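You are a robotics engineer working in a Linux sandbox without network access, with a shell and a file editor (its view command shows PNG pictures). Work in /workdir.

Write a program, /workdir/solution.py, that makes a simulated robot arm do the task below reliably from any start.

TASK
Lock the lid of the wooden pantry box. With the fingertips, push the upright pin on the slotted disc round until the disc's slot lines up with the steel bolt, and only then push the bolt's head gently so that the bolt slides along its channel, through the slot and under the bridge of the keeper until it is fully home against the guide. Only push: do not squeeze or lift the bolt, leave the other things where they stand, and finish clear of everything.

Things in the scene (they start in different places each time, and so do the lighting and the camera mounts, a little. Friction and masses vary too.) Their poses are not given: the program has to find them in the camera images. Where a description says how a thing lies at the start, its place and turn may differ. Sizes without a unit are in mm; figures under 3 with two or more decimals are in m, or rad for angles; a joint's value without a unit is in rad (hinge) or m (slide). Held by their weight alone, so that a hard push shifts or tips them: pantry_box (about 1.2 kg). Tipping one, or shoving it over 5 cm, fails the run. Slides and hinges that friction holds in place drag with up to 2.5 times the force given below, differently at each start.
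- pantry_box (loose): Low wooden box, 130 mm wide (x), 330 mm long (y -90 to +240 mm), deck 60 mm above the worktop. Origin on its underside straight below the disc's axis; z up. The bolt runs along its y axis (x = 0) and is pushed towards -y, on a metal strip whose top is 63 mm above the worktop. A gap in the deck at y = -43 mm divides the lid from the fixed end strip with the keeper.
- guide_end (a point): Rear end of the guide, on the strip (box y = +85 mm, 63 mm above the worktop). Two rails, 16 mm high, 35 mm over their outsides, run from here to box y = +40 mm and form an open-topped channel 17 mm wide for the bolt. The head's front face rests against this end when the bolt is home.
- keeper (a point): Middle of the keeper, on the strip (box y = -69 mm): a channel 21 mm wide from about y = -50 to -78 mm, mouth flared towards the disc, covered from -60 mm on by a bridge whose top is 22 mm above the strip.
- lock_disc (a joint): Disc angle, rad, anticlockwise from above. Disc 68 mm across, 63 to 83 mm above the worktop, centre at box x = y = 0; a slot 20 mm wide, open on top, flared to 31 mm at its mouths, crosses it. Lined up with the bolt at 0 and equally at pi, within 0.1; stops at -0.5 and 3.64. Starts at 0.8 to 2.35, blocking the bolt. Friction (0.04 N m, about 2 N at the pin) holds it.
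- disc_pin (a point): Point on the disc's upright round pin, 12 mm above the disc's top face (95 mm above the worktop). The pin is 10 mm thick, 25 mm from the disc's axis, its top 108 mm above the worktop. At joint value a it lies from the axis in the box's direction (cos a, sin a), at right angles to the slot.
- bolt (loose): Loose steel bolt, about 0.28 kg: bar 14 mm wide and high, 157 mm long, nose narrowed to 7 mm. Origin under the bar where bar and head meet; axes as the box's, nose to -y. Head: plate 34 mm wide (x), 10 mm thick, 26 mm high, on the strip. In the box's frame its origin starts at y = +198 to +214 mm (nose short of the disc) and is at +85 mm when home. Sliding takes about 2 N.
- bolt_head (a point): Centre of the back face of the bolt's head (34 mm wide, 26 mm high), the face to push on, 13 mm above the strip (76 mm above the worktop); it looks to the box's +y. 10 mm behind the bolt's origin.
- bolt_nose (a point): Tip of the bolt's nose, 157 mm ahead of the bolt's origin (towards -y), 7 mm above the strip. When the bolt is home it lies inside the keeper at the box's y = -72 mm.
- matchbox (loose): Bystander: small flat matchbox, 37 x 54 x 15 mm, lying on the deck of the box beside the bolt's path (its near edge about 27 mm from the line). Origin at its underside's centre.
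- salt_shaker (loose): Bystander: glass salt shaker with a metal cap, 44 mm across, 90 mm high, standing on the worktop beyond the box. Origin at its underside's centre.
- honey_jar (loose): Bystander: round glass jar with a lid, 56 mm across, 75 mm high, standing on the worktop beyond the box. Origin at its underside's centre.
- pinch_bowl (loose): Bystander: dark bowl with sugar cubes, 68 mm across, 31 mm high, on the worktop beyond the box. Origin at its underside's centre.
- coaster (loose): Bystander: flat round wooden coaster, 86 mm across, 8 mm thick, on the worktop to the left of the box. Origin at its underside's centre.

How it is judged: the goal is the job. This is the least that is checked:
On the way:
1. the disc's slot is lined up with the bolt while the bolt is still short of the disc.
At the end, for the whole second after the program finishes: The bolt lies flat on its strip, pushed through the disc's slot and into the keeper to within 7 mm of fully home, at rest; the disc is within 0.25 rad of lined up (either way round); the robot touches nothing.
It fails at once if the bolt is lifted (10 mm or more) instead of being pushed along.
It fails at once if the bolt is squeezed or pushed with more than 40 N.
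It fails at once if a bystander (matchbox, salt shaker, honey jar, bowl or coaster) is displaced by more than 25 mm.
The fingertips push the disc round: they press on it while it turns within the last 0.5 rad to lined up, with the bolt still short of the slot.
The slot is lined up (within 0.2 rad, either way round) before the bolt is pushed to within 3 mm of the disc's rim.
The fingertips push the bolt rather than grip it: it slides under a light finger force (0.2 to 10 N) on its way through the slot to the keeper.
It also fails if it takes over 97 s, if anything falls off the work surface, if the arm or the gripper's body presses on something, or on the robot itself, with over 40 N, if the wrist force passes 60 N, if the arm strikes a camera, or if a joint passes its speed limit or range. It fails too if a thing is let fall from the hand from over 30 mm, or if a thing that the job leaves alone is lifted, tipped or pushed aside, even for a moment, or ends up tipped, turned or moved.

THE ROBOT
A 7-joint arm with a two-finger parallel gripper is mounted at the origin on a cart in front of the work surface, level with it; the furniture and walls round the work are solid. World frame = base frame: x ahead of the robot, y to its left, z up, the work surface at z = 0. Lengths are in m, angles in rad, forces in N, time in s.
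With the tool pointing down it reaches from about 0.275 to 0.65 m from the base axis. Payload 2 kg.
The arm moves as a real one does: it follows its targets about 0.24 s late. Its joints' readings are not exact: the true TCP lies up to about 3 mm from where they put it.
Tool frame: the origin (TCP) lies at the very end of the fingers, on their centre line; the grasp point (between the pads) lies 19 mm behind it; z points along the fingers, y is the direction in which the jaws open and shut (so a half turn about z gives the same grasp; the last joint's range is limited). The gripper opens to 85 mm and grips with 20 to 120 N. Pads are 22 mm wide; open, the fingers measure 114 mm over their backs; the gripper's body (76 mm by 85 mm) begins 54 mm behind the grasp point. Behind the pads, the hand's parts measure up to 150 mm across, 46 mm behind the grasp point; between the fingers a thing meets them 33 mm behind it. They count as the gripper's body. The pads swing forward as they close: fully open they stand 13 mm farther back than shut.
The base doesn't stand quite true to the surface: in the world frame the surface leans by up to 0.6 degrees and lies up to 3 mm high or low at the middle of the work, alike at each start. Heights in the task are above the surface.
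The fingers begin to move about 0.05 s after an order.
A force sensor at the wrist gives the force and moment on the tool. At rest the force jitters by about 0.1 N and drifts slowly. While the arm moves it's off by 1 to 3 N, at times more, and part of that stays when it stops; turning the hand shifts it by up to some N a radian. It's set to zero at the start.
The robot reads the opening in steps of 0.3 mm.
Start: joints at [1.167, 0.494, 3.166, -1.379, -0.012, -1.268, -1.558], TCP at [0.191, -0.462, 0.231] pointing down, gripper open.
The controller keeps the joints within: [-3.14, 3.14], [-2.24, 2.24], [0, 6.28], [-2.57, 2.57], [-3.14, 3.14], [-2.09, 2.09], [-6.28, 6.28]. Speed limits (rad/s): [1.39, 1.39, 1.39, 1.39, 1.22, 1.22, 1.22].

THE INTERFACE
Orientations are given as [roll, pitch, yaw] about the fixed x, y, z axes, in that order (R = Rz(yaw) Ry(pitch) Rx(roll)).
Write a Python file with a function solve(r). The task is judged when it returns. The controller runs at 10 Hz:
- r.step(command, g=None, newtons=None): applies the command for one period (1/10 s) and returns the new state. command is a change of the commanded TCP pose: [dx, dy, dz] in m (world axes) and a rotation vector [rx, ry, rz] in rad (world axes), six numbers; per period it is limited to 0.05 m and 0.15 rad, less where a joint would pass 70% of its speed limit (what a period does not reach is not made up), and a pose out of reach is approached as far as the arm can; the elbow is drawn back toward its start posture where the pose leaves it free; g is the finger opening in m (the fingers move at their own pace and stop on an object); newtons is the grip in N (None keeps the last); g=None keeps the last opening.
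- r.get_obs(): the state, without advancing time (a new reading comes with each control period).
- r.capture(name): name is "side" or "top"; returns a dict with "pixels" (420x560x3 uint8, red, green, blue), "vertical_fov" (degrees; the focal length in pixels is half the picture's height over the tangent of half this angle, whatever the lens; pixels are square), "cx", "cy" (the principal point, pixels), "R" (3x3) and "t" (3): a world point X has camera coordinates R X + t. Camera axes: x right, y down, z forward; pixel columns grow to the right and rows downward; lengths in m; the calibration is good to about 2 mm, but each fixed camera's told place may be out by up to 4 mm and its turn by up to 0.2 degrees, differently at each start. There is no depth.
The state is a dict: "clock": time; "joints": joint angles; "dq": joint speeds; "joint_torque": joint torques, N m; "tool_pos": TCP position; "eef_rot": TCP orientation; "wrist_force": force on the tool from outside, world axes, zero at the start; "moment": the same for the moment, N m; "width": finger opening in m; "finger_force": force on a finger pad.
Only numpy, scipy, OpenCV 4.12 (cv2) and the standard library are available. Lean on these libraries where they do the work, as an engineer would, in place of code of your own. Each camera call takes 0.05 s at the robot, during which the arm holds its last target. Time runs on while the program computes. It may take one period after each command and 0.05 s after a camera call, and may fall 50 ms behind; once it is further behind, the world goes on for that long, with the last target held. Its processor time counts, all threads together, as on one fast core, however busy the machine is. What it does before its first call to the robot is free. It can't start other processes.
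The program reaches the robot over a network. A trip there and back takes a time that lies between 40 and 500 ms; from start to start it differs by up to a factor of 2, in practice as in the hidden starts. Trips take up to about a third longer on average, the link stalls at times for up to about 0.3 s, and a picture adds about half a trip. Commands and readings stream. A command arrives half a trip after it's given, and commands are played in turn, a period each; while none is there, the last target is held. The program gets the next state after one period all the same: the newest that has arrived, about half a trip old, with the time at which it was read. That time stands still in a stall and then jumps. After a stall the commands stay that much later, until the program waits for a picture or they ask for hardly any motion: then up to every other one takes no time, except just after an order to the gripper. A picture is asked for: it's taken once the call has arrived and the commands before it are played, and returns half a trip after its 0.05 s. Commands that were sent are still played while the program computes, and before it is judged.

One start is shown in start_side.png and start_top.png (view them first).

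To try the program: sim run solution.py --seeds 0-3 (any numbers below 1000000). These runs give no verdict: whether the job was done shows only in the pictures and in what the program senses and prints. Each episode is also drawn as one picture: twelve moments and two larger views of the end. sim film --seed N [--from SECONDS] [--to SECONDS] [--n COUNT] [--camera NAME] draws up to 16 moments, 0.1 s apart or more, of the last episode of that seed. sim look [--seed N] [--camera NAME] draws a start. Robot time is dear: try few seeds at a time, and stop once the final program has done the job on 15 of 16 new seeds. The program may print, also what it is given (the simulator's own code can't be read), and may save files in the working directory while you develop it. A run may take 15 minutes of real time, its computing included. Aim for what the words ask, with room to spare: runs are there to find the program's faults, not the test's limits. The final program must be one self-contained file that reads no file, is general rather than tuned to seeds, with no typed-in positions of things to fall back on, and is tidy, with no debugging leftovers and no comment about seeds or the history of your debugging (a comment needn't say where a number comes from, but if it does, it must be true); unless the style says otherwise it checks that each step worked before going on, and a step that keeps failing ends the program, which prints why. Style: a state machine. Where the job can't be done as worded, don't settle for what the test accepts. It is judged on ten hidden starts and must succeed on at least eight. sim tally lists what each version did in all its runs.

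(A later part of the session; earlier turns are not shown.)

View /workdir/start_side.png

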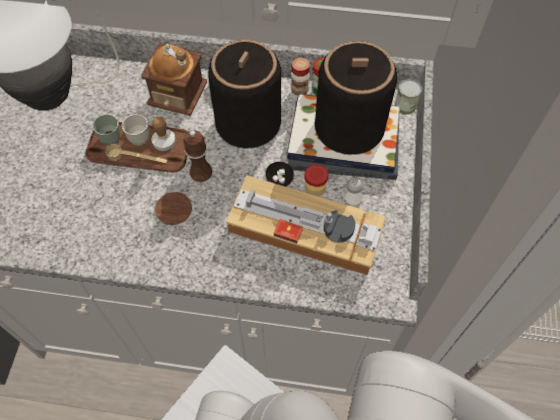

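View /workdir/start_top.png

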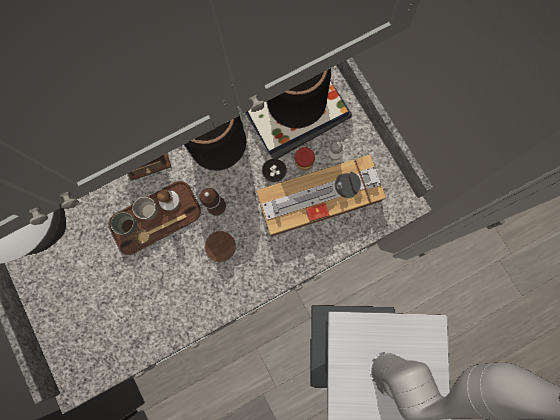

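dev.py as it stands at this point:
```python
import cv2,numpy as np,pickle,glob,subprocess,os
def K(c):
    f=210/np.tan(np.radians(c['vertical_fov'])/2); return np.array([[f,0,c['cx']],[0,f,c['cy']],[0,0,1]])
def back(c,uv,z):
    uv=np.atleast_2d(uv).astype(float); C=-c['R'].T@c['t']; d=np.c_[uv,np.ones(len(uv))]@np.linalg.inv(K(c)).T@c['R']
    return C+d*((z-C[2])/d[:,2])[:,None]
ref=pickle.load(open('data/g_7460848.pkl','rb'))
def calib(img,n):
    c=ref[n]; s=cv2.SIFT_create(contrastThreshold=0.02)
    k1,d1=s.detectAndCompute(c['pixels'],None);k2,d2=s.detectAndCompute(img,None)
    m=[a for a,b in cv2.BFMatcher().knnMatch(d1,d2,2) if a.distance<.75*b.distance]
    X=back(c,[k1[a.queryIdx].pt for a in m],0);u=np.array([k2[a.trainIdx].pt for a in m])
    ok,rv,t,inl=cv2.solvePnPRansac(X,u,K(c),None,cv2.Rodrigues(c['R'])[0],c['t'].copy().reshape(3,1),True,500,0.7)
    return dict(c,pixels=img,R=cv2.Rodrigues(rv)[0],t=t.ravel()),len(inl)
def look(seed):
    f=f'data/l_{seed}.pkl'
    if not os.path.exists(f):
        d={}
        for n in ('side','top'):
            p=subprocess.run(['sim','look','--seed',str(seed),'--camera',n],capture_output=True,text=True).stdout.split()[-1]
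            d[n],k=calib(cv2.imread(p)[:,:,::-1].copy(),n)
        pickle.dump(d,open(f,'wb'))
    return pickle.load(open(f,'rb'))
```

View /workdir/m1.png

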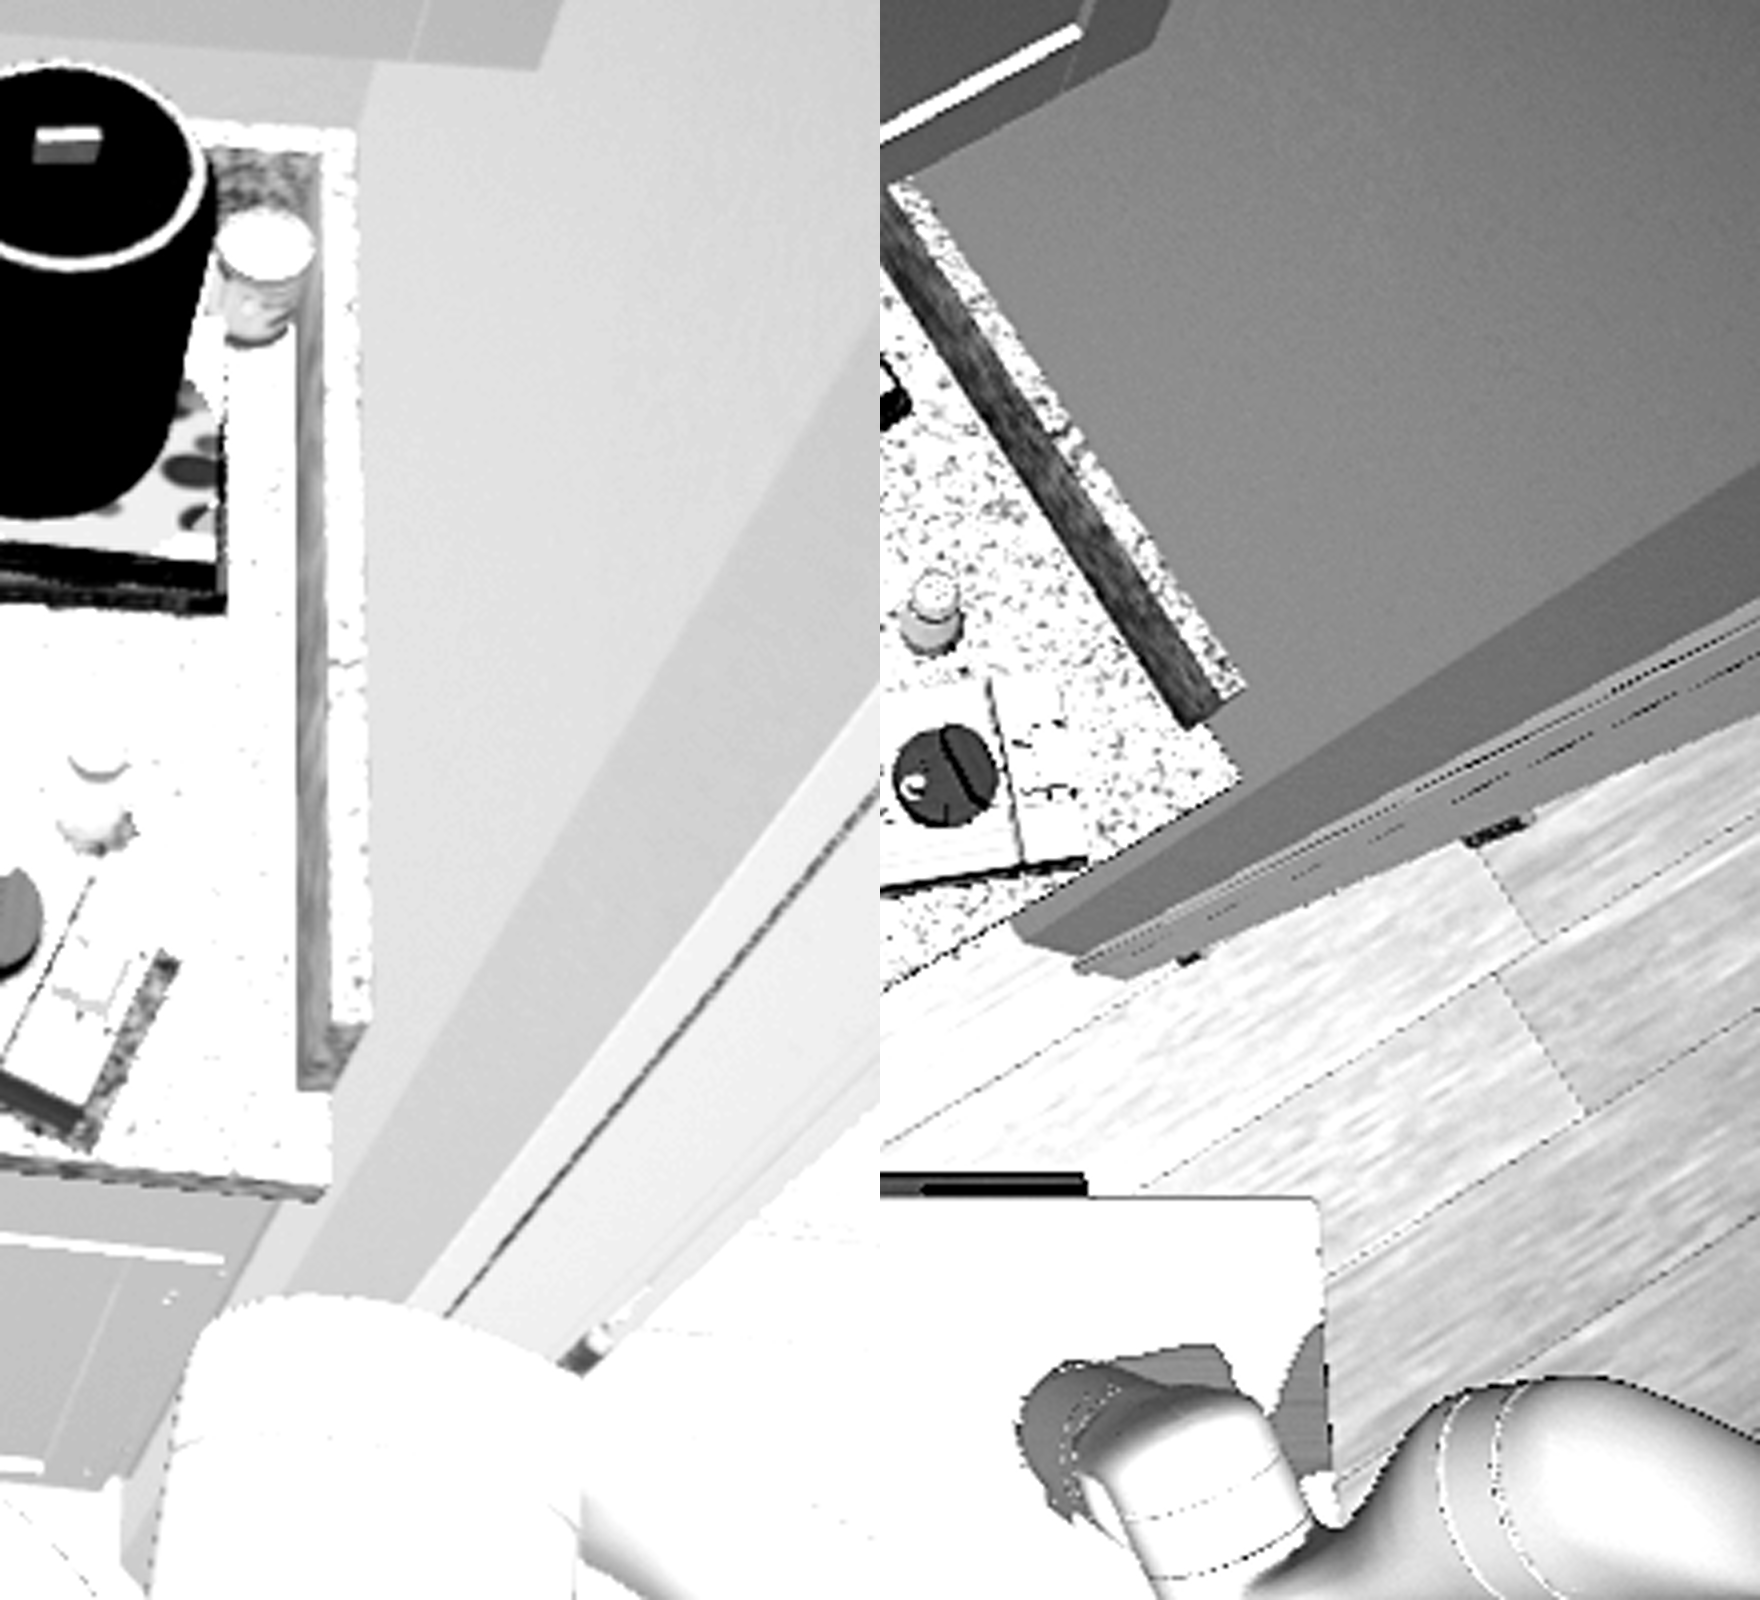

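```bash
cd /workdir; python3 -c "
from dev import *
t=ref['top'];s=ref['side']
S=lambda p:[340+p[0]/4,20+p[1]/4]; T=lambda p:[340+(p[0]-880)/4,20+p[1]/4]
for a,b in [(((880,310),(285,1295)),((1760,460),(1015,935))),(((880,680),(405,1305)),((1760,600),(1075,968))),(((880,1110),(600,1370)),((1760,712),(1135,980)))]:
  for i in (0,1):
    Cs=(-s['R'].T@s['t'])[:2];Ct=(-t['R'].T@t['t'])[:2]
    ds=back(s,S(a[i]),0)[0,:2]-Cs; dt=back(t,T(b[i]),0)[0,:2]-Ct
    l=np.linalg.solve(np.c_[ds,-dt],Ct-Cs); p=Cs+l[0]*ds; print(p,np.hypot(*p),np.degrees(np.arctan2(p[1],p[0])))
# cabinet bottom corner
def tri(us,ut):
    P=[K(c)@np.c_[c['R'],c['t']] for c in (s,t)]
    X=cv2.triangulatePoints(P[0],P[1],np.array(us,float),np.array(ut,float));return (X[:3]/X[3]).ravel()
print('cab',tri(S((540,70)),T((1155,45))),'knob',tri([267,6],[257,109]),'mill',tri([190,134],[205.5,203]),'can',tri([356,56],[300,70]))
"
```

```text
[ 0.42351012 -0.13247456] 0.4437457911824287 -17.369755973030784
[ 0.44079886 -0.13583488] 0.4612534500441734 -17.127003250833962
[ 0.40032392 -0.18725817] 0.4419557217735238 -25.068624484233062
[ 0.39509041 -0.18828422] 0.43766126515115555 -25.48059350049151
[ 0.38952517 -0.27316447] 0.4757611678652784 -35.04103947009105
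[ 0.38962818 -0.27385324] 0.4762412357741088 -35.101768193573925
cab [0.70666219 0.0365179  0.47337329] knob [0.52302137 0.33291775 0.51825703] mill [0.43031898 0.47849951 0.15530313] can [0.71161095 0.24876613 0.29670335]
```

```bash
cd /workdir; cat > v0.py <<'E'
from dev import *
def proj(c,X):
    p=(X@c['R'].T+c['t'])@K(c).T; return p[...,:2]/p[...,2:]
def rect(c,pose,z,xr,yr,res):
    y,x=np.meshgrid(np.arange(yr[1],yr[0],-res),np.arange(xr[1],xr[0],-res))
    co,si=np.cos(pose[2]),np.sin(pose[2])
    u=proj(c,np.stack([pose[0]+co*x-si*y,pose[1]+si*x+co*y,x*0+z],-1)).astype(np.float32)
    return cv2.remap(c['pixels'],u[...,0],u[...,1],cv2.INTER_CUBIC)
def coarse(c):
    h=cv2.cvtColor(c['pixels'],cv2.COLOR_RGB2HSV)
    m=((h[...,0]>=11)&(h[...,0]<35)&(h[...,1]>70)&(h[...,2]>110)).astype(np.uint8)
    m=cv2.morphologyEx(m,cv2.MORPH_OPEN,np.ones((3,3)))
    m=cv2.morphologyEx(m,cv2.MORPH_CLOSE,np.ones((7,7)))
    n,l,st,_=cv2.connectedComponentsWithStats(m); k=1+np.argmax(st[1:,4])
    P=back(c,np.argwhere(l==k)[:,::-1],.06)[:,:2]
    (cx,cy),(w,hh),a=cv2.minAreaRect((P*1000).astype(np.float32)); a=np.radians(a if w<hh else a-90)
    a=(a+np.pi/2)%np.pi-np.pi/2
    return np.array([cx/1000+.075*np.sin(a),cy/1000-.075*np.cos(a),a]),sorted((w,hh))
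if __name__=='__main__':
  rows=[];big=[]
  for s in range(24):
    d=look(s);p,wh=coarse(d['top']);print(s,p.round(3),np.round(wh))
    rows.append(np.hstack([rect(d[n],p,.083,(-.05,.05),(-.05,.05),.0005) for n in ('top','side')]))
    if s<4: big.append(np.hstack([rect(d[n],p,.063,(-.08,.08),(-.1,.25),.0004) for n in ('top','side')]))
  cv2.imwrite('m1.png',np.vstack([np.hstack(rows[i:i+4]) for i in range(0,24,4)])[:,:,::-1])
  cv2.imwrite('m2.png',np.vstack(big)[:,:,::-1])
E
python3 v0.py
```

View /workdir/m1.png

View /workdir/m2.png

```text
0 [0.468 0.099 0.157] [ 41. 329.]
1 [0.495 0.099 0.481] [ 42. 329.]
2 [0.468 0.109 0.18 ] [ 41. 329.]
3 [0.461 0.171 0.352] [ 40. 329.]
4 [0.488 0.096 0.242] [ 41. 330.]
5 [0.447 0.169 0.221] [ 41. 330.]
6 [0.444 0.177 0.279] [ 40. 330.]
7 [0.485 0.097 0.227] [ 41. 329.]
8 [0.46  0.144 0.425] [ 41. 329.]
9 [0.482 0.167 0.421] [ 41. 328.]
10 [0.533 0.1   0.201] [ 41. 329.]
11 [0.483 0.089 0.163] [ 41. 329.]
12 [0.474 0.091 0.21 ] [ 40. 329.]
13 [0.471 0.11  0.34 ] [ 41. 329.]
14 [0.486 0.115 0.444] [ 60. 328.]
15 [0.444 0.201 0.275] [ 40. 329.]
16 [0.471 0.101 0.269] [ 41. 328.]
17 [0.487 0.129 0.279] [ 42. 329.]
18 [0.501 0.087 0.178] [ 40. 328.]
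19 [0.454 0.138 0.169] [ 41. 329.]
20 [0.5   0.086 0.346] [ 41. 328.]
21 [0.456 0.165 0.342] [ 40. 328.]
22 [0.475 0.133 0.378] [ 41. 329.]
23 [0.517 0.125 0.191] [ 40. 328.]
```

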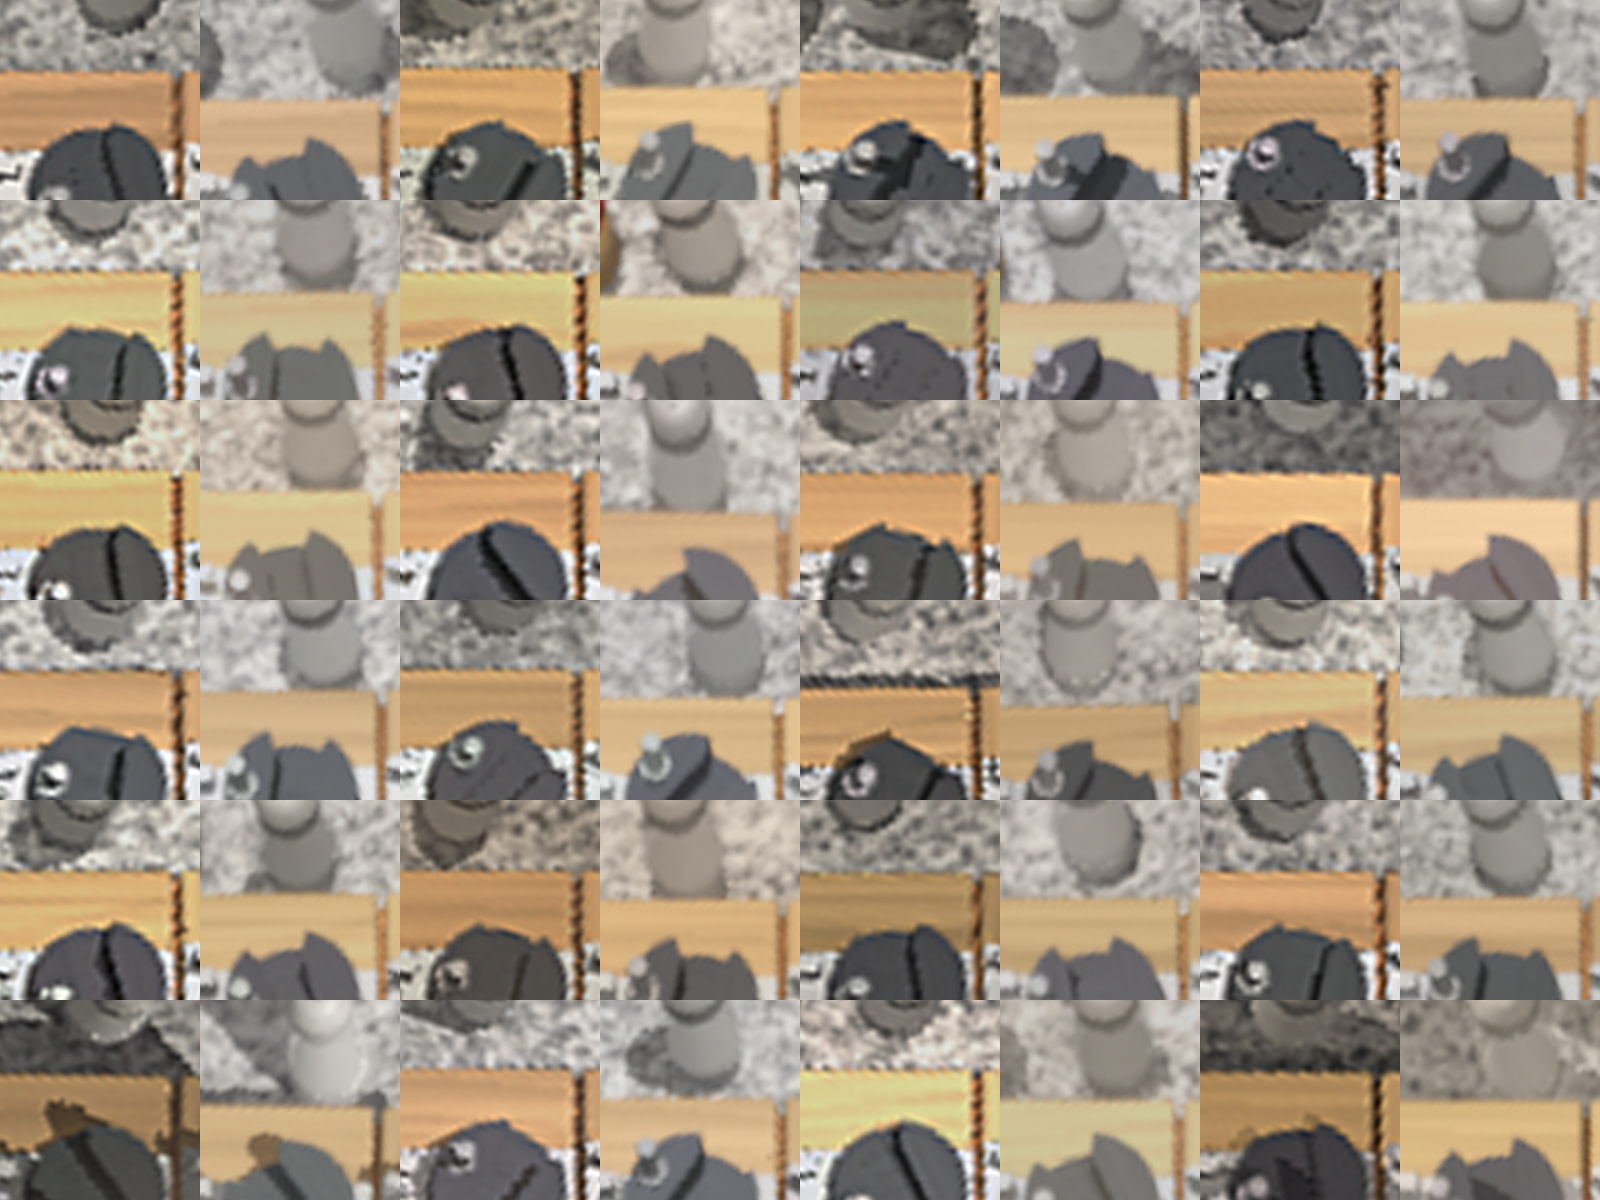

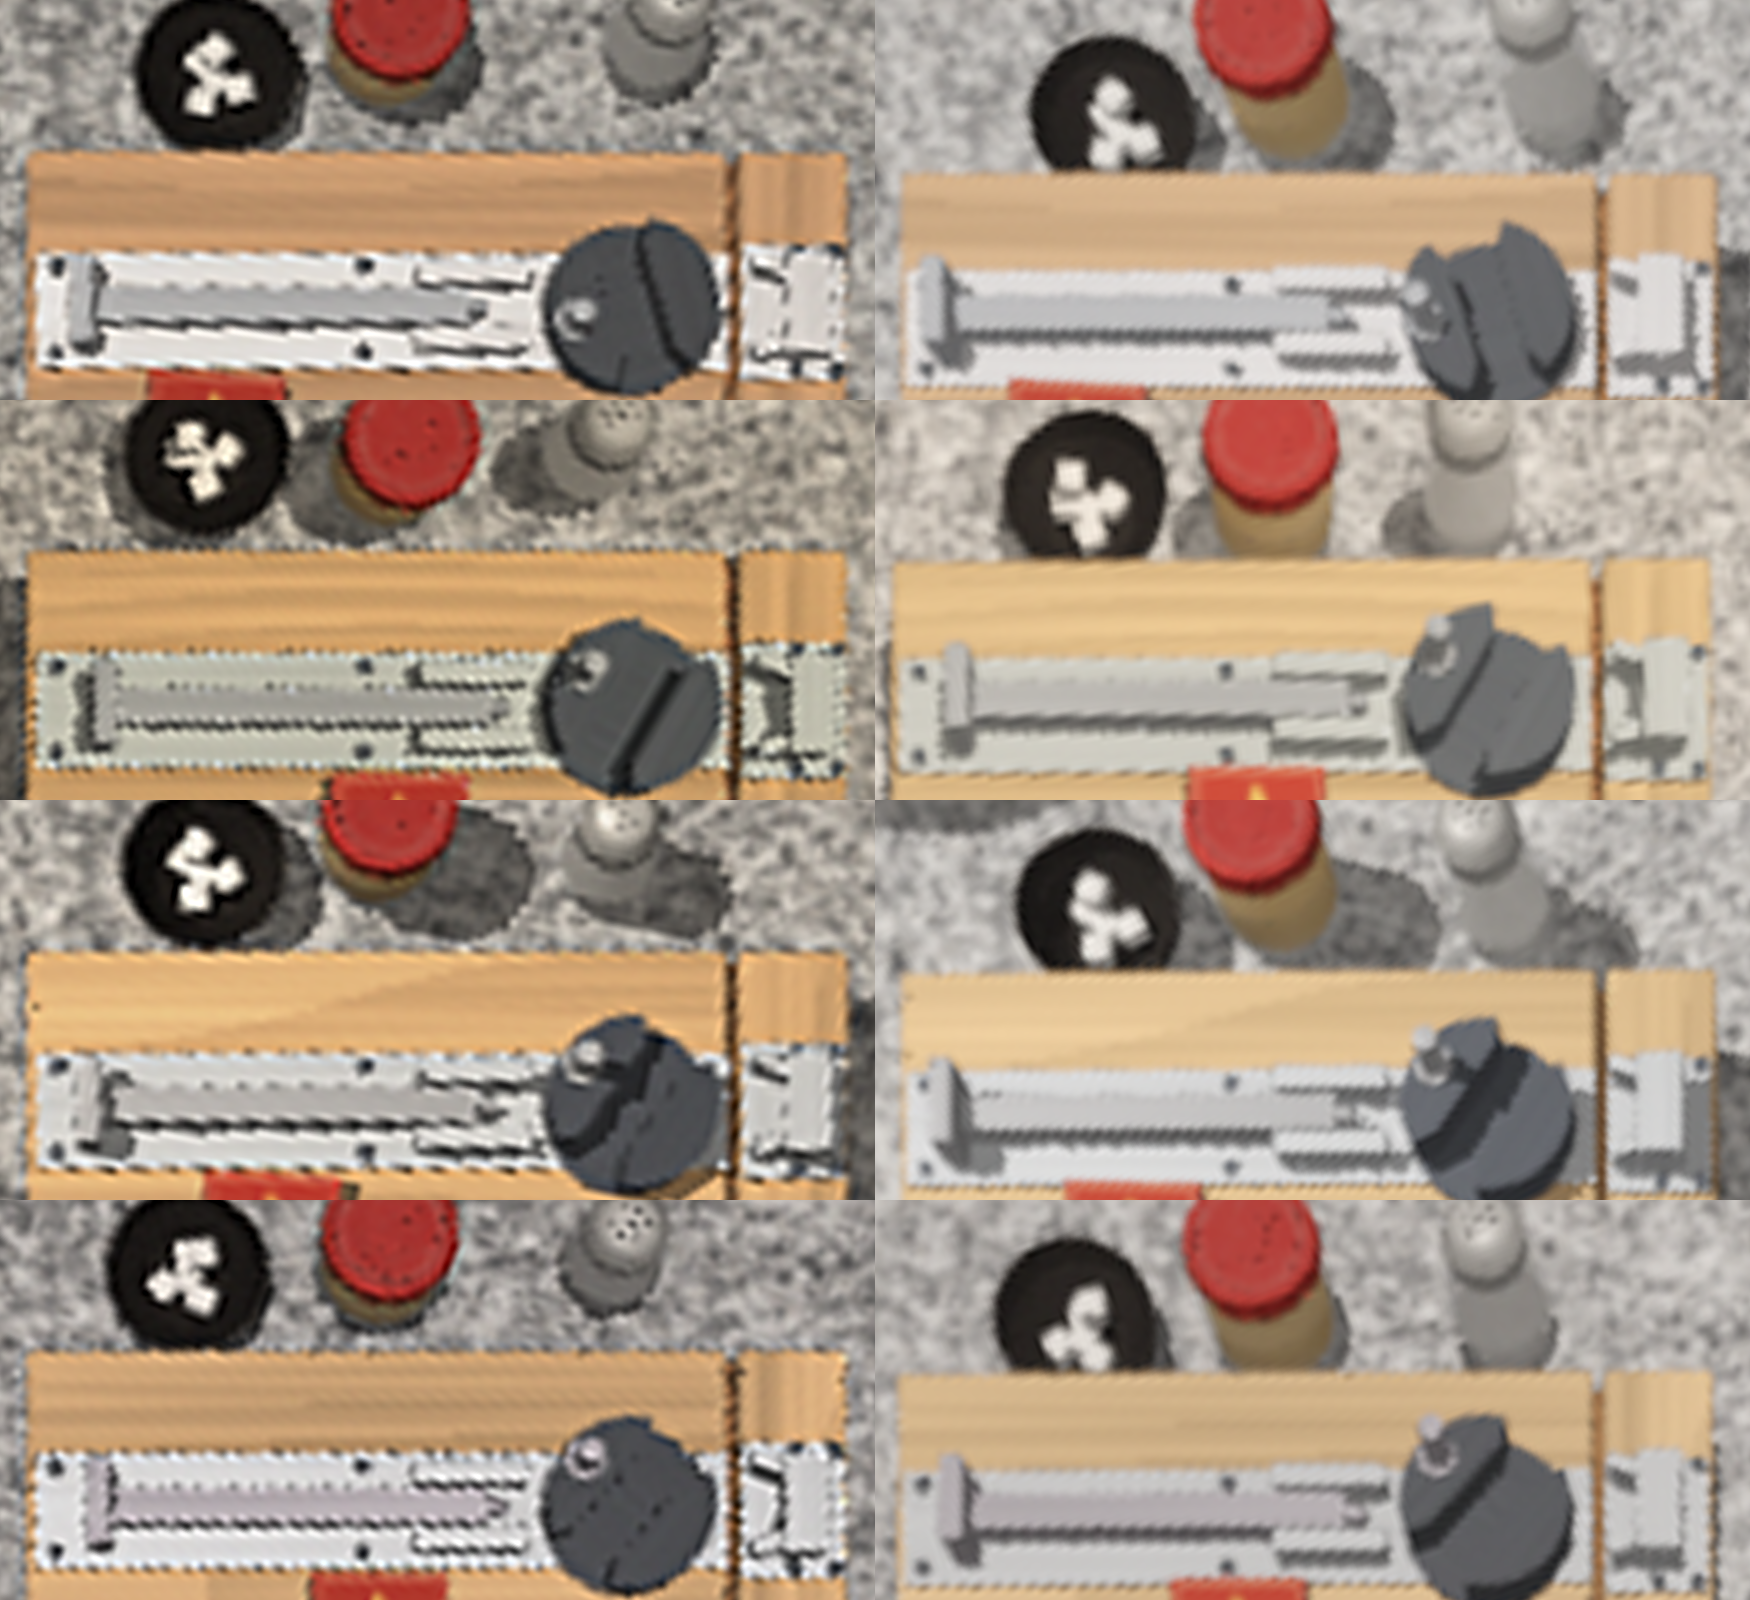

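```bash
cd /workdir; cat > vis.py <<'E'
import cv2
import numpy as np
from scipy.optimize import minimize

# ---------------------------------------------------------------- the box, in its own frame (m)
DECK_Z, STRIP_Z, DISC_Z = 0.060, 0.063, 0.083
DISC_RADIUS, PIN_ORBIT, PIN_RADIUS = 0.034, 0.025, 0.005
DISC_STOPS = (-0.5, 3.64)
BOLT_HOME, BOLT_START, HEAD_THICKNESS = 0.085, (0.198, 0.214), 0.010


def turn(angle):
    c, s = np.cos(angle), np.sin(angle)
    return np.array([[c, -s], [s, c]])


def on_box(box, xy):
    """World x, y of points given in the frame of a box at (x, y, yaw)."""
    return box[:2] + np.asarray(xy) @ turn(box[2]).T


def rectangle(x0, x1, y0, y1):
    return np.array([[x0, y0], [x1, y0], [x1, y1], [x0, y1]])


def arc(radius, start=0.0, end=2 * np.pi, count=25):
    angles = np.linspace(start, end, count)
    return radius * np.c_[np.cos(angles), np.sin(angles)]

P=dict(flare=0.020,collar=0.0075,collar_h=0.002,strip=0.0235,floor=0.063,blur=0.6)
# A solid is (material, anticlockwise outline, bottom, top); lists run in drawing order.
WOOD, GAP, PLATE, FITTING, DISC, PIN, COLLAR, BOLT = range(8)


def box_solids():
    return [(WOOD, rectangle(-0.065, 0.065, -0.090, 0.240), 0.0, DECK_Z),
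            (GAP, rectangle(-0.065, 0.065, -0.0445, -0.0415), DECK_Z, DECK_Z),
            (PLATE, rectangle(-P['strip'], P['strip'], -0.040, 0.236), DECK_Z, STRIP_Z),
            (PLATE, rectangle(-0.027, 0.027, -0.088, -0.046), DECK_Z, STRIP_Z),
            (DISC, arc(DISC_RADIUS), DECK_Z, P['floor'])]


def lock_solids(angle, bolt, eye):
    """Guide, keeper, disc halves, pin and bolt as seen from eye (box x, y)."""
    mouth = np.arccos(0.0155 / DISC_RADIUS)
    half = np.vstack([arc(DISC_RADIUS, -mouth, mouth, 11), [[0.010, P['flare']], [0.010, -P['flare']]]])
    pin = turn(angle) @ [PIN_ORBIT, 0.0]
    far = -1.0 if eye[0] > 0 else 1.0
    far_half = -1.0 if eye @ pin > 0 else 1.0
    rail = rectangle(-0.0045, 0.0045, 0.040, BOLT_HOME)
    bar = np.array([[-0.007, 0], [-0.007, -0.147], [-0.0035, -0.157],
                    [0.0035, -0.157], [0.007, -0.147], [0.007, 0]])
    return [(FITTING, rail + [0.013 * far, 0], STRIP_Z, 0.079),
            (DISC, far_half * half @ turn(angle).T, STRIP_Z, DISC_Z),
            (BOLT, bar + [0, bolt], STRIP_Z, 0.077),
            (FITTING, rectangle(-0.017, 0.017, -0.078, -0.060), STRIP_Z, 0.085),
            (DISC, -far_half * half @ turn(angle).T, STRIP_Z, DISC_Z),
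            (FITTING, rail - [0.013 * far, 0], STRIP_Z, 0.079),
            (BOLT, rectangle(-0.017, 0.017, bolt, bolt + HEAD_THICKNESS), STRIP_Z, 0.089),
            (COLLAR, pin + arc(P['collar'], count=13), DISC_Z, DISC_Z + P['collar_h']),
            (PIN, pin + arc(PIN_RADIUS, count=13), DISC_Z + P['collar_h'], 0.108)]


class View:
    """One calibrated picture."""

    def __init__(self, shot):
        self.rgb = shot["pixels"].astype(np.float32)
        focal = self.rgb.shape[0] / 2 / np.tan(np.radians(shot["vertical_fov"]) / 2)
        lens = np.array([[focal, 0, shot["cx"]], [0, focal, shot["cy"]], [0, 0, 1]])
        rotation, shift = np.asarray(shot["R"]), np.asarray(shot["t"])
        self.matrix = lens @ np.c_[rotation, shift]
        self.centre = -rotation.T @ shift

    def project(self, xy, z):
        p = xy @ self.matrix[:, :2].T + z * self.matrix[:, 2] + self.matrix[:, 3]
        return p[..., :2] / p[..., 2:]

    def eye(self, box):
        return (self.centre[:2] - box[:2]) @ turn(box[2])


class Patch:
    """The pixels over one part of the box, to be compared with a drawing of solids.

    The colour of each kind of face is fitted afresh, so the lighting need not be known.
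    """
    FACES = 5

    def __init__(self, view, image, box, outline, heights, fine):
        self.view, self.fine = view, fine
        corners = np.vstack([view.project(on_box(box, outline), z) for z in heights])
        hull = cv2.convexHull(np.round(corners).astype(np.int32))
        x, y, w, h = cv2.boundingRect(hull)
        self.origin, self.shape = np.array([x, y]), (h, w)
        mask = np.zeros(image.shape[:2], np.uint8)
        self.inside = cv2.fillConvexPoly(mask, hull, 1)[y:y + h, x:x + w] > 0
        self.seen = cv2.GaussianBlur(image, (0, 0), 0.5)[y:y + h, x:x + w][self.inside]
        self.seen = self.seen.reshape(len(self.seen), -1)
        rows, columns = np.indices((h * fine, w * fine)) // fine
        self.cell = (rows * w + columns).ravel()

    def draw(self, box, solids):
        """Share of each pixel covered by each kind of face."""
        h, w = self.shape
        labels = np.zeros((h * self.fine, w * self.fine), np.uint8)
        eye = self.view.eye(box)
        for material, outline, bottom, top in solids:
            world = on_box(box, outline)
            low, high = (np.round(((self.view.project(world, z) - self.origin + 0.5) * self.fine - 0.5) * 16)
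                         .astype(np.int32) for z in (bottom, top))
            label = 1 + self.FACES * material
            edges = np.roll(outline, -1, axis=0) - outline
            normals = np.c_[edges[:, 1], -edges[:, 0]]
            for i in np.flatnonzero((np.sum(normals * (eye - outline), axis=1) > 0) & (top > bottom)):
                j = (i + 1) % len(outline)
                side = 1 + int(np.round(np.arctan2(normals[i, 1], normals[i, 0]) * 2 / np.pi)) % 4
                cv2.fillConvexPoly(labels, np.array([low[i], low[j], high[j], high[i]]), label + side, shift=4)
            cv2.fillPoly(labels, [high], label, shift=4)
        present = np.bincount(labels.ravel()) > 0
        count = int(present.sum())
        index = (np.cumsum(present) - 1)[labels.ravel()]
        cover = np.bincount(self.cell * count + index, minlength=h * w * count).astype(np.float32)
        cover = cv2.GaussianBlur(cover.reshape(h, w, count) / self.fine ** 2, (0, 0), np.hypot(P['blur'],.5))
        return cover[self.inside].reshape(-1, count)

    def misfit(self, box, solids, scale=12.0):
        cover = self.draw(box, solids)
        weights = np.ones(len(cover), np.float32)
        for _ in range(3):
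            weighted = cover.T * weights
            colours = np.linalg.solve(weighted @ cover + 1e-3 * np.eye(cover.shape[1]), weighted @ self.seen)
            self.pred=cover @ colours
            error = np.mean((cover @ colours - self.seen) ** 2, axis=1) / scale ** 2
            weights = (1 / (1 + error)).astype(np.float32)
        return float(np.mean(np.log1p(error)))


def refine(cost, start, steps, evaluations):
    simplex = np.vstack([np.zeros(len(start)), np.eye(len(start))])
    best = minimize(lambda u: cost(start + u * steps), simplex[0], method="Nelder-Mead",
                    options={"initial_simplex": simplex, "xatol": 0.06, "fatol": 1.0, "maxfev": evaluations})
    return start + best.x * steps, best.fun


def woodiness(view):
    return view.rgb @ np.float32([0.5, 0.5, -1.0])


def search_box(view):
    """Rough (x, y, yaw) of the box anywhere in reach, and the match score."""
    cell, corner = 0.005, np.array([0.0, -0.5])
    grid = corner + cell * np.indices((180, 260)).transpose(1, 2, 0)
    uv = view.project(grid, DECK_Z).astype(np.float32)
    plan = cv2.remap(cv2.GaussianBlur(woodiness(view), (0, 0), 1.0), uv, None, cv2.INTER_LINEAR)
    offsets = cell * (np.indices((81, 81)).transpose(1, 2, 0) - 40)
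    best = (-np.inf, None)
    for yaw in np.arange(-np.pi, np.pi, 0.06):
        x, y = np.moveaxis(offsets @ turn(yaw) + [0, 0.075], -1, 0)
        near = (abs(x) < 0.085) & (abs(y - 0.075) < 0.185)
        wood = (abs(x) < 0.065) & (abs(y - 0.075) < 0.165) & (abs(x) > 0.024) & (np.hypot(x, y) > DISC_RADIUS)
        template = near * (wood - wood[near].mean())
        scores = cv2.matchTemplate(plan, (template / wood.sum()).astype(np.float32), cv2.TM_CCORR)
        _, score, _, (column, row) = cv2.minMaxLoc(scores)
        if score > best[0]:
            middle = grid[row + 40, column + 40]
            best = (score, np.r_[middle - turn(yaw) @ [0, 0.075], yaw])
    return best[1], best[0]


def fit_box(view, guess):
    patch = Patch(view, woodiness(view), guess, rectangle(-0.078, 0.078, -0.103, 0.253), (0.0, DECK_Z), 3)
    solids = box_solids() + [(DISC, arc(DISC_RADIUS), STRIP_Z, DISC_Z)]
    return refine(lambda box: patch.misfit(box, solids), guess, np.array([0.003, 0.003, 0.02]), 90)


def fit_disc(view, box, bolt):
    patch = Patch(view, view.rgb, box, arc(0.039), (STRIP_Z, 0.100), 5)
    eye = view.eye(box)

    def cost(p):
        return patch.misfit(box + [p[1], p[2], 0], box_solids() + lock_solids(p[0], bolt, eye),20)

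    angles = np.arange(*DISC_STOPS, 0.1)
    costs = np.array([cost([a, 0, 0]) for a in angles])
    p, c = refine(cost, np.array([angles[costs.argmin()], 0, 0]), np.array([0.06, 0.001, 0.001]), 80)
    cost(p)
    return p, c, costs[abs(angles-p[0])>0.5].min(), patch
E
cat > t1.py <<'E'
import os; os.environ['OMP_NUM_THREADS']=os.environ['OPENBLAS_NUM_THREADS']='1'
from dev import look
from vis import *
import time,pickle
cv2.setNumThreads(1)
rows=[];B={};D=[]
for s in range(24):
    d=look(s);o=[];ims=[]
    for n in ('top','side'):
        v=View(d[n]);t0=time.time();g,sc=search_box(v);t1=time.time();b,c=fit_box(v,g);t2=time.time();p,cd,c2,pa=fit_disc(v,b,.206);t3=time.time()
        B[s,n]=(b,p)
        print(s,n,b.round(4),f'{sc:.0f} {c:.2f}',(p*[1,1e3,1e3]).round(3),f'{cd:.2f} {c2:.2f}  t {t1-t0:.2f} {t2-t1:.2f} {t3-t2:.2f}')
        for a in (pa.seen,pa.pred):
            im=np.zeros(pa.shape+(3,));im[pa.inside]=a;ims.append(cv2.resize(im.clip(0,255).astype(np.uint8),(200,200),interpolation=cv2.INTER_CUBIC))
    rows.append(np.hstack(ims));D.append(B[s,'top'][1][0]-B[s,'side'][1][0])
print(np.round(D,3),np.mean(D),np.std(D))
pickle.dump(B,open('B.pkl','wb'))
cv2.imwrite('m1.png',np.vstack([np.hstack(rows[i:i+2]) for i in range(0,16,2)])[:,:,::-1])
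E
python3 t1.py
```

View /workdir/m1.png

```text
0 top [0.4245 0.0911 0.159 ] 28 0.15 [ 1.845 -0.25  -0.25 ] 0.25 0.41  t 0.12 0.17 0.15
0 side [0.4169 0.0934 0.1546] 23 0.20 [ 1.881  0.818 -0.145] 0.13 0.32  t 0.12 0.38 0.24
1 top [0.4551 0.0788 0.4807] 31 0.18 [1.04  0.354 0.041] 0.22 0.46  t 0.12 0.20 0.21
1 side [0.4526 0.0817 0.4853] 25 0.21 [ 1.023 -0.087  1.46 ] 0.11 0.40  t 0.12 0.32 0.28
2 top [0.4237 0.101  0.178 ] 35 0.18 [ 0.986  1.    -1.171] 0.45 0.62  t 0.12 0.17 0.20
2 side [0.4177 0.1029 0.1845] 27 0.20 [ 1.01   0.722 -0.611] 0.35 0.59  t 0.12 0.36 0.25
3 top [0.4199 0.1547 0.3506] 32 0.16 [0.848 0.641 0.661] 0.26 0.40  t 0.12 0.16 0.19
3 side [0.4126 0.157  0.355 ] 24 0.20 [0.866 1.302 1.068] 0.09 0.40  t 0.11 0.25 0.20
4 top [0.4446 0.0854 0.2416] 33 0.17 [ 1.487  0.969 -0.068] 0.23 0.45  t 0.10 0.24 0.16
4 side [0.441  0.0881 0.2486] 22 0.16 [1.455 0.662 1.35 ] 0.06 0.29  t 0.10 0.26 0.19
5 top [0.4034 0.1586 0.2215] 32 0.21 [1.854 0.819 0.838] 0.29 0.51  t 0.11 0.16 0.15
5 side [0.3967 0.1603 0.223 ] 25 0.19 [1.848 1.027 1.575] 0.09 0.37  t 0.10 0.24 0.21
6 top [0.4012 0.1649 0.2792] 26 0.11 [ 1.045  0.482 -0.055] 0.15 0.29  t 0.11 0.17 0.19
6 side [0.3933 0.1655 0.281 ] 23 0.24 [ 1.034 -0.468  1.146] 0.10 0.47  t 0.11 0.29 0.21
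7 top [0.4416 0.0873 0.2253] 33 0.13 [ 1.771  1.04  -0.371] 0.24 0.46  t 0.12 0.17 0.19
7 side [0.434 0.088 0.23 ] 26 0.17 [1.78  0.645 1.005] 0.06 0.27  t 0.11 0.26 0.23
8 top [0.4196 0.1249 0.4263] 32 0.20 [1.758 0.987 0.079] 0.27 0.51  t 0.11 0.18 0.17
8 side [0.4149 0.1276 0.4267] 22 0.18 [1.765 1.26  1.2  ] 0.07 0.28  t 0.11 0.25 0.24
9 top [0.4407 0.1487 0.4192] 34 0.18 [ 2.237 -0.16   0.072] 0.30 0.60  t 0.11 0.14 0.17
9 side [0.4289 0.1471 0.4046] 24 0.21 [ 2.246 -1.515 -0.798] 0.16 0.44  t 0.11 0.25 0.22
10 top [0.4883 0.0918 0.1963] 32 0.15 [1.321 1.454 0.059] 0.27 0.49  t 0.11 0.16 0.19
10 side [0.481  0.0928 0.1963] 21 0.16 [1.317 0.272 1.123] 0.05 0.24  t 0.11 0.34 0.28
11 top [0.4383 0.0813 0.1567] 34 0.18 [ 2.129 -0.338 -0.065] 0.35 0.57  t 0.17 0.23 0.16
11 side [0.4324 0.0831 0.159 ] 23 0.18 [ 2.143 -0.692  0.491] 0.19 0.43  t 0.11 0.24 0.24
12 top [0.431  0.0819 0.2117] 33 0.18 [1.433 0.651 0.404] 0.26 0.51  t 0.19 0.17 0.18
12 side [0.4274 0.086  0.2194] 25 0.19 [1.429 0.562 0.559] 0.08 0.36  t 0.11 0.30 0.24
13 top [0.4293 0.0958 0.341 ] 31 0.13 [ 0.818  0.754 -0.469] 0.23 0.35  t 0.18 0.26 0.30
13 side [0.4218 0.0978 0.3428] 27 0.21 [0.807 0.447 0.609] 0.07 0.34  t 0.17 0.40 0.35
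14 top [0.4383 0.0917 0.4494] 31 0.16 [1.104 1.193 0.534] 0.32 0.54  t 0.12 0.22 0.24
14 side [0.4353 0.0957 0.4551] 24 0.21 [1.028 0.52  0.853] 0.05 0.27  t 0.13 0.32 0.23
15 top [0.4005 0.1881 0.272 ] 30 0.16 [1.943 0.721 0.886] 0.23 0.43  t 0.12 0.17 0.21
15 side [0.3943 0.1898 0.2763] 24 0.20 [1.932 0.421 1.5  ] 0.12 0.36  t 0.12 0.29 0.26
16 top [0.428  0.0889 0.2712] 35 0.19 [ 1.843 -0.466  0.573] 0.26 0.56  t 0.12 0.18 0.20
16 side [0.4223 0.0905 0.273 ] 27 0.18 [1.854 0.518 1.571] 0.12 0.42  t 0.12 0.33 0.26
17 top [0.4451 0.1165 0.2798] 27 0.14 [ 1.344 -0.297  0.752] 0.18 0.35  t 0.12 0.18 0.18
17 side [0.4371 0.1184 0.2812] 25 0.19 [1.355 0.273 1.132] 0.09 0.38  t 0.16 0.51 0.33
18 top [0.4579 0.0792 0.1819] 26 0.14 [1.731 0.284 0.26 ] 0.19 0.38  t 0.17 0.21 0.19
18 side [0.4512 0.0807 0.1801] 24 0.22 [1.744 1.01  1.061] 0.10 0.32  t 0.11 0.28 0.23
19 top [0.4101 0.131  0.1716] 29 0.19 [1.384 1.21  0.025] 0.28 0.45  t 0.11 0.11 0.17
19 side [0.4044 0.1328 0.1716] 24 0.21 [1.379 0.765 0.8  ] 0.10 0.34  t 0.11 0.28 0.20
20 top [0.4562 0.0715 0.3383] 18 0.35 [2.285 0.427 0.392] 0.35 0.45  t 0.11 0.20 0.19
20 side [0.4474 0.0723 0.3345] 20 0.32 [ 2.285 -0.278  1.762] 0.39 0.60  t 0.11 0.26 0.24
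21 top [0.4143 0.1505 0.3416] 31 0.15 [0.937 0.126 1.562] 0.32 0.50  t 0.11 0.13 0.18
21 side [0.4072 0.1516 0.3429] 25 0.22 [0.949 0.098 1.61 ] 0.13 0.49  t 0.11 0.26 0.24
22 top [0.4332 0.1162 0.3771] 32 0.18 [2.05  0.833 0.278] 0.24 0.48  t 0.11 0.21 0.18
22 side [0.426  0.1175 0.3791] 20 0.14 [2.041 0.533 0.825] 0.06 0.29  t 0.11 0.30 0.21
23 top [0.4739 0.1162 0.1912] 26 0.20 [ 1.774 -0.427  0.451] 0.29 0.41  t 0.11 0.19 0.19
23 side [0.4657 0.1174 0.1918] 24 0.24 [ 1.75  -0.237  0.013] 0.28 0.44  t 0.11 0.32 0.21
[-0.036  0.017 -0.024 -0.017  0.031  0.006  0.011 -0.009 -0.007 -0.01
  0.003 -0.013  0.004  0.011  0.076  0.011 -0.01  -0.011 -0.012  0.005
 -0.    -0.012  0.009  0.024] 0.001970152029114889 0.02160285438892929
```

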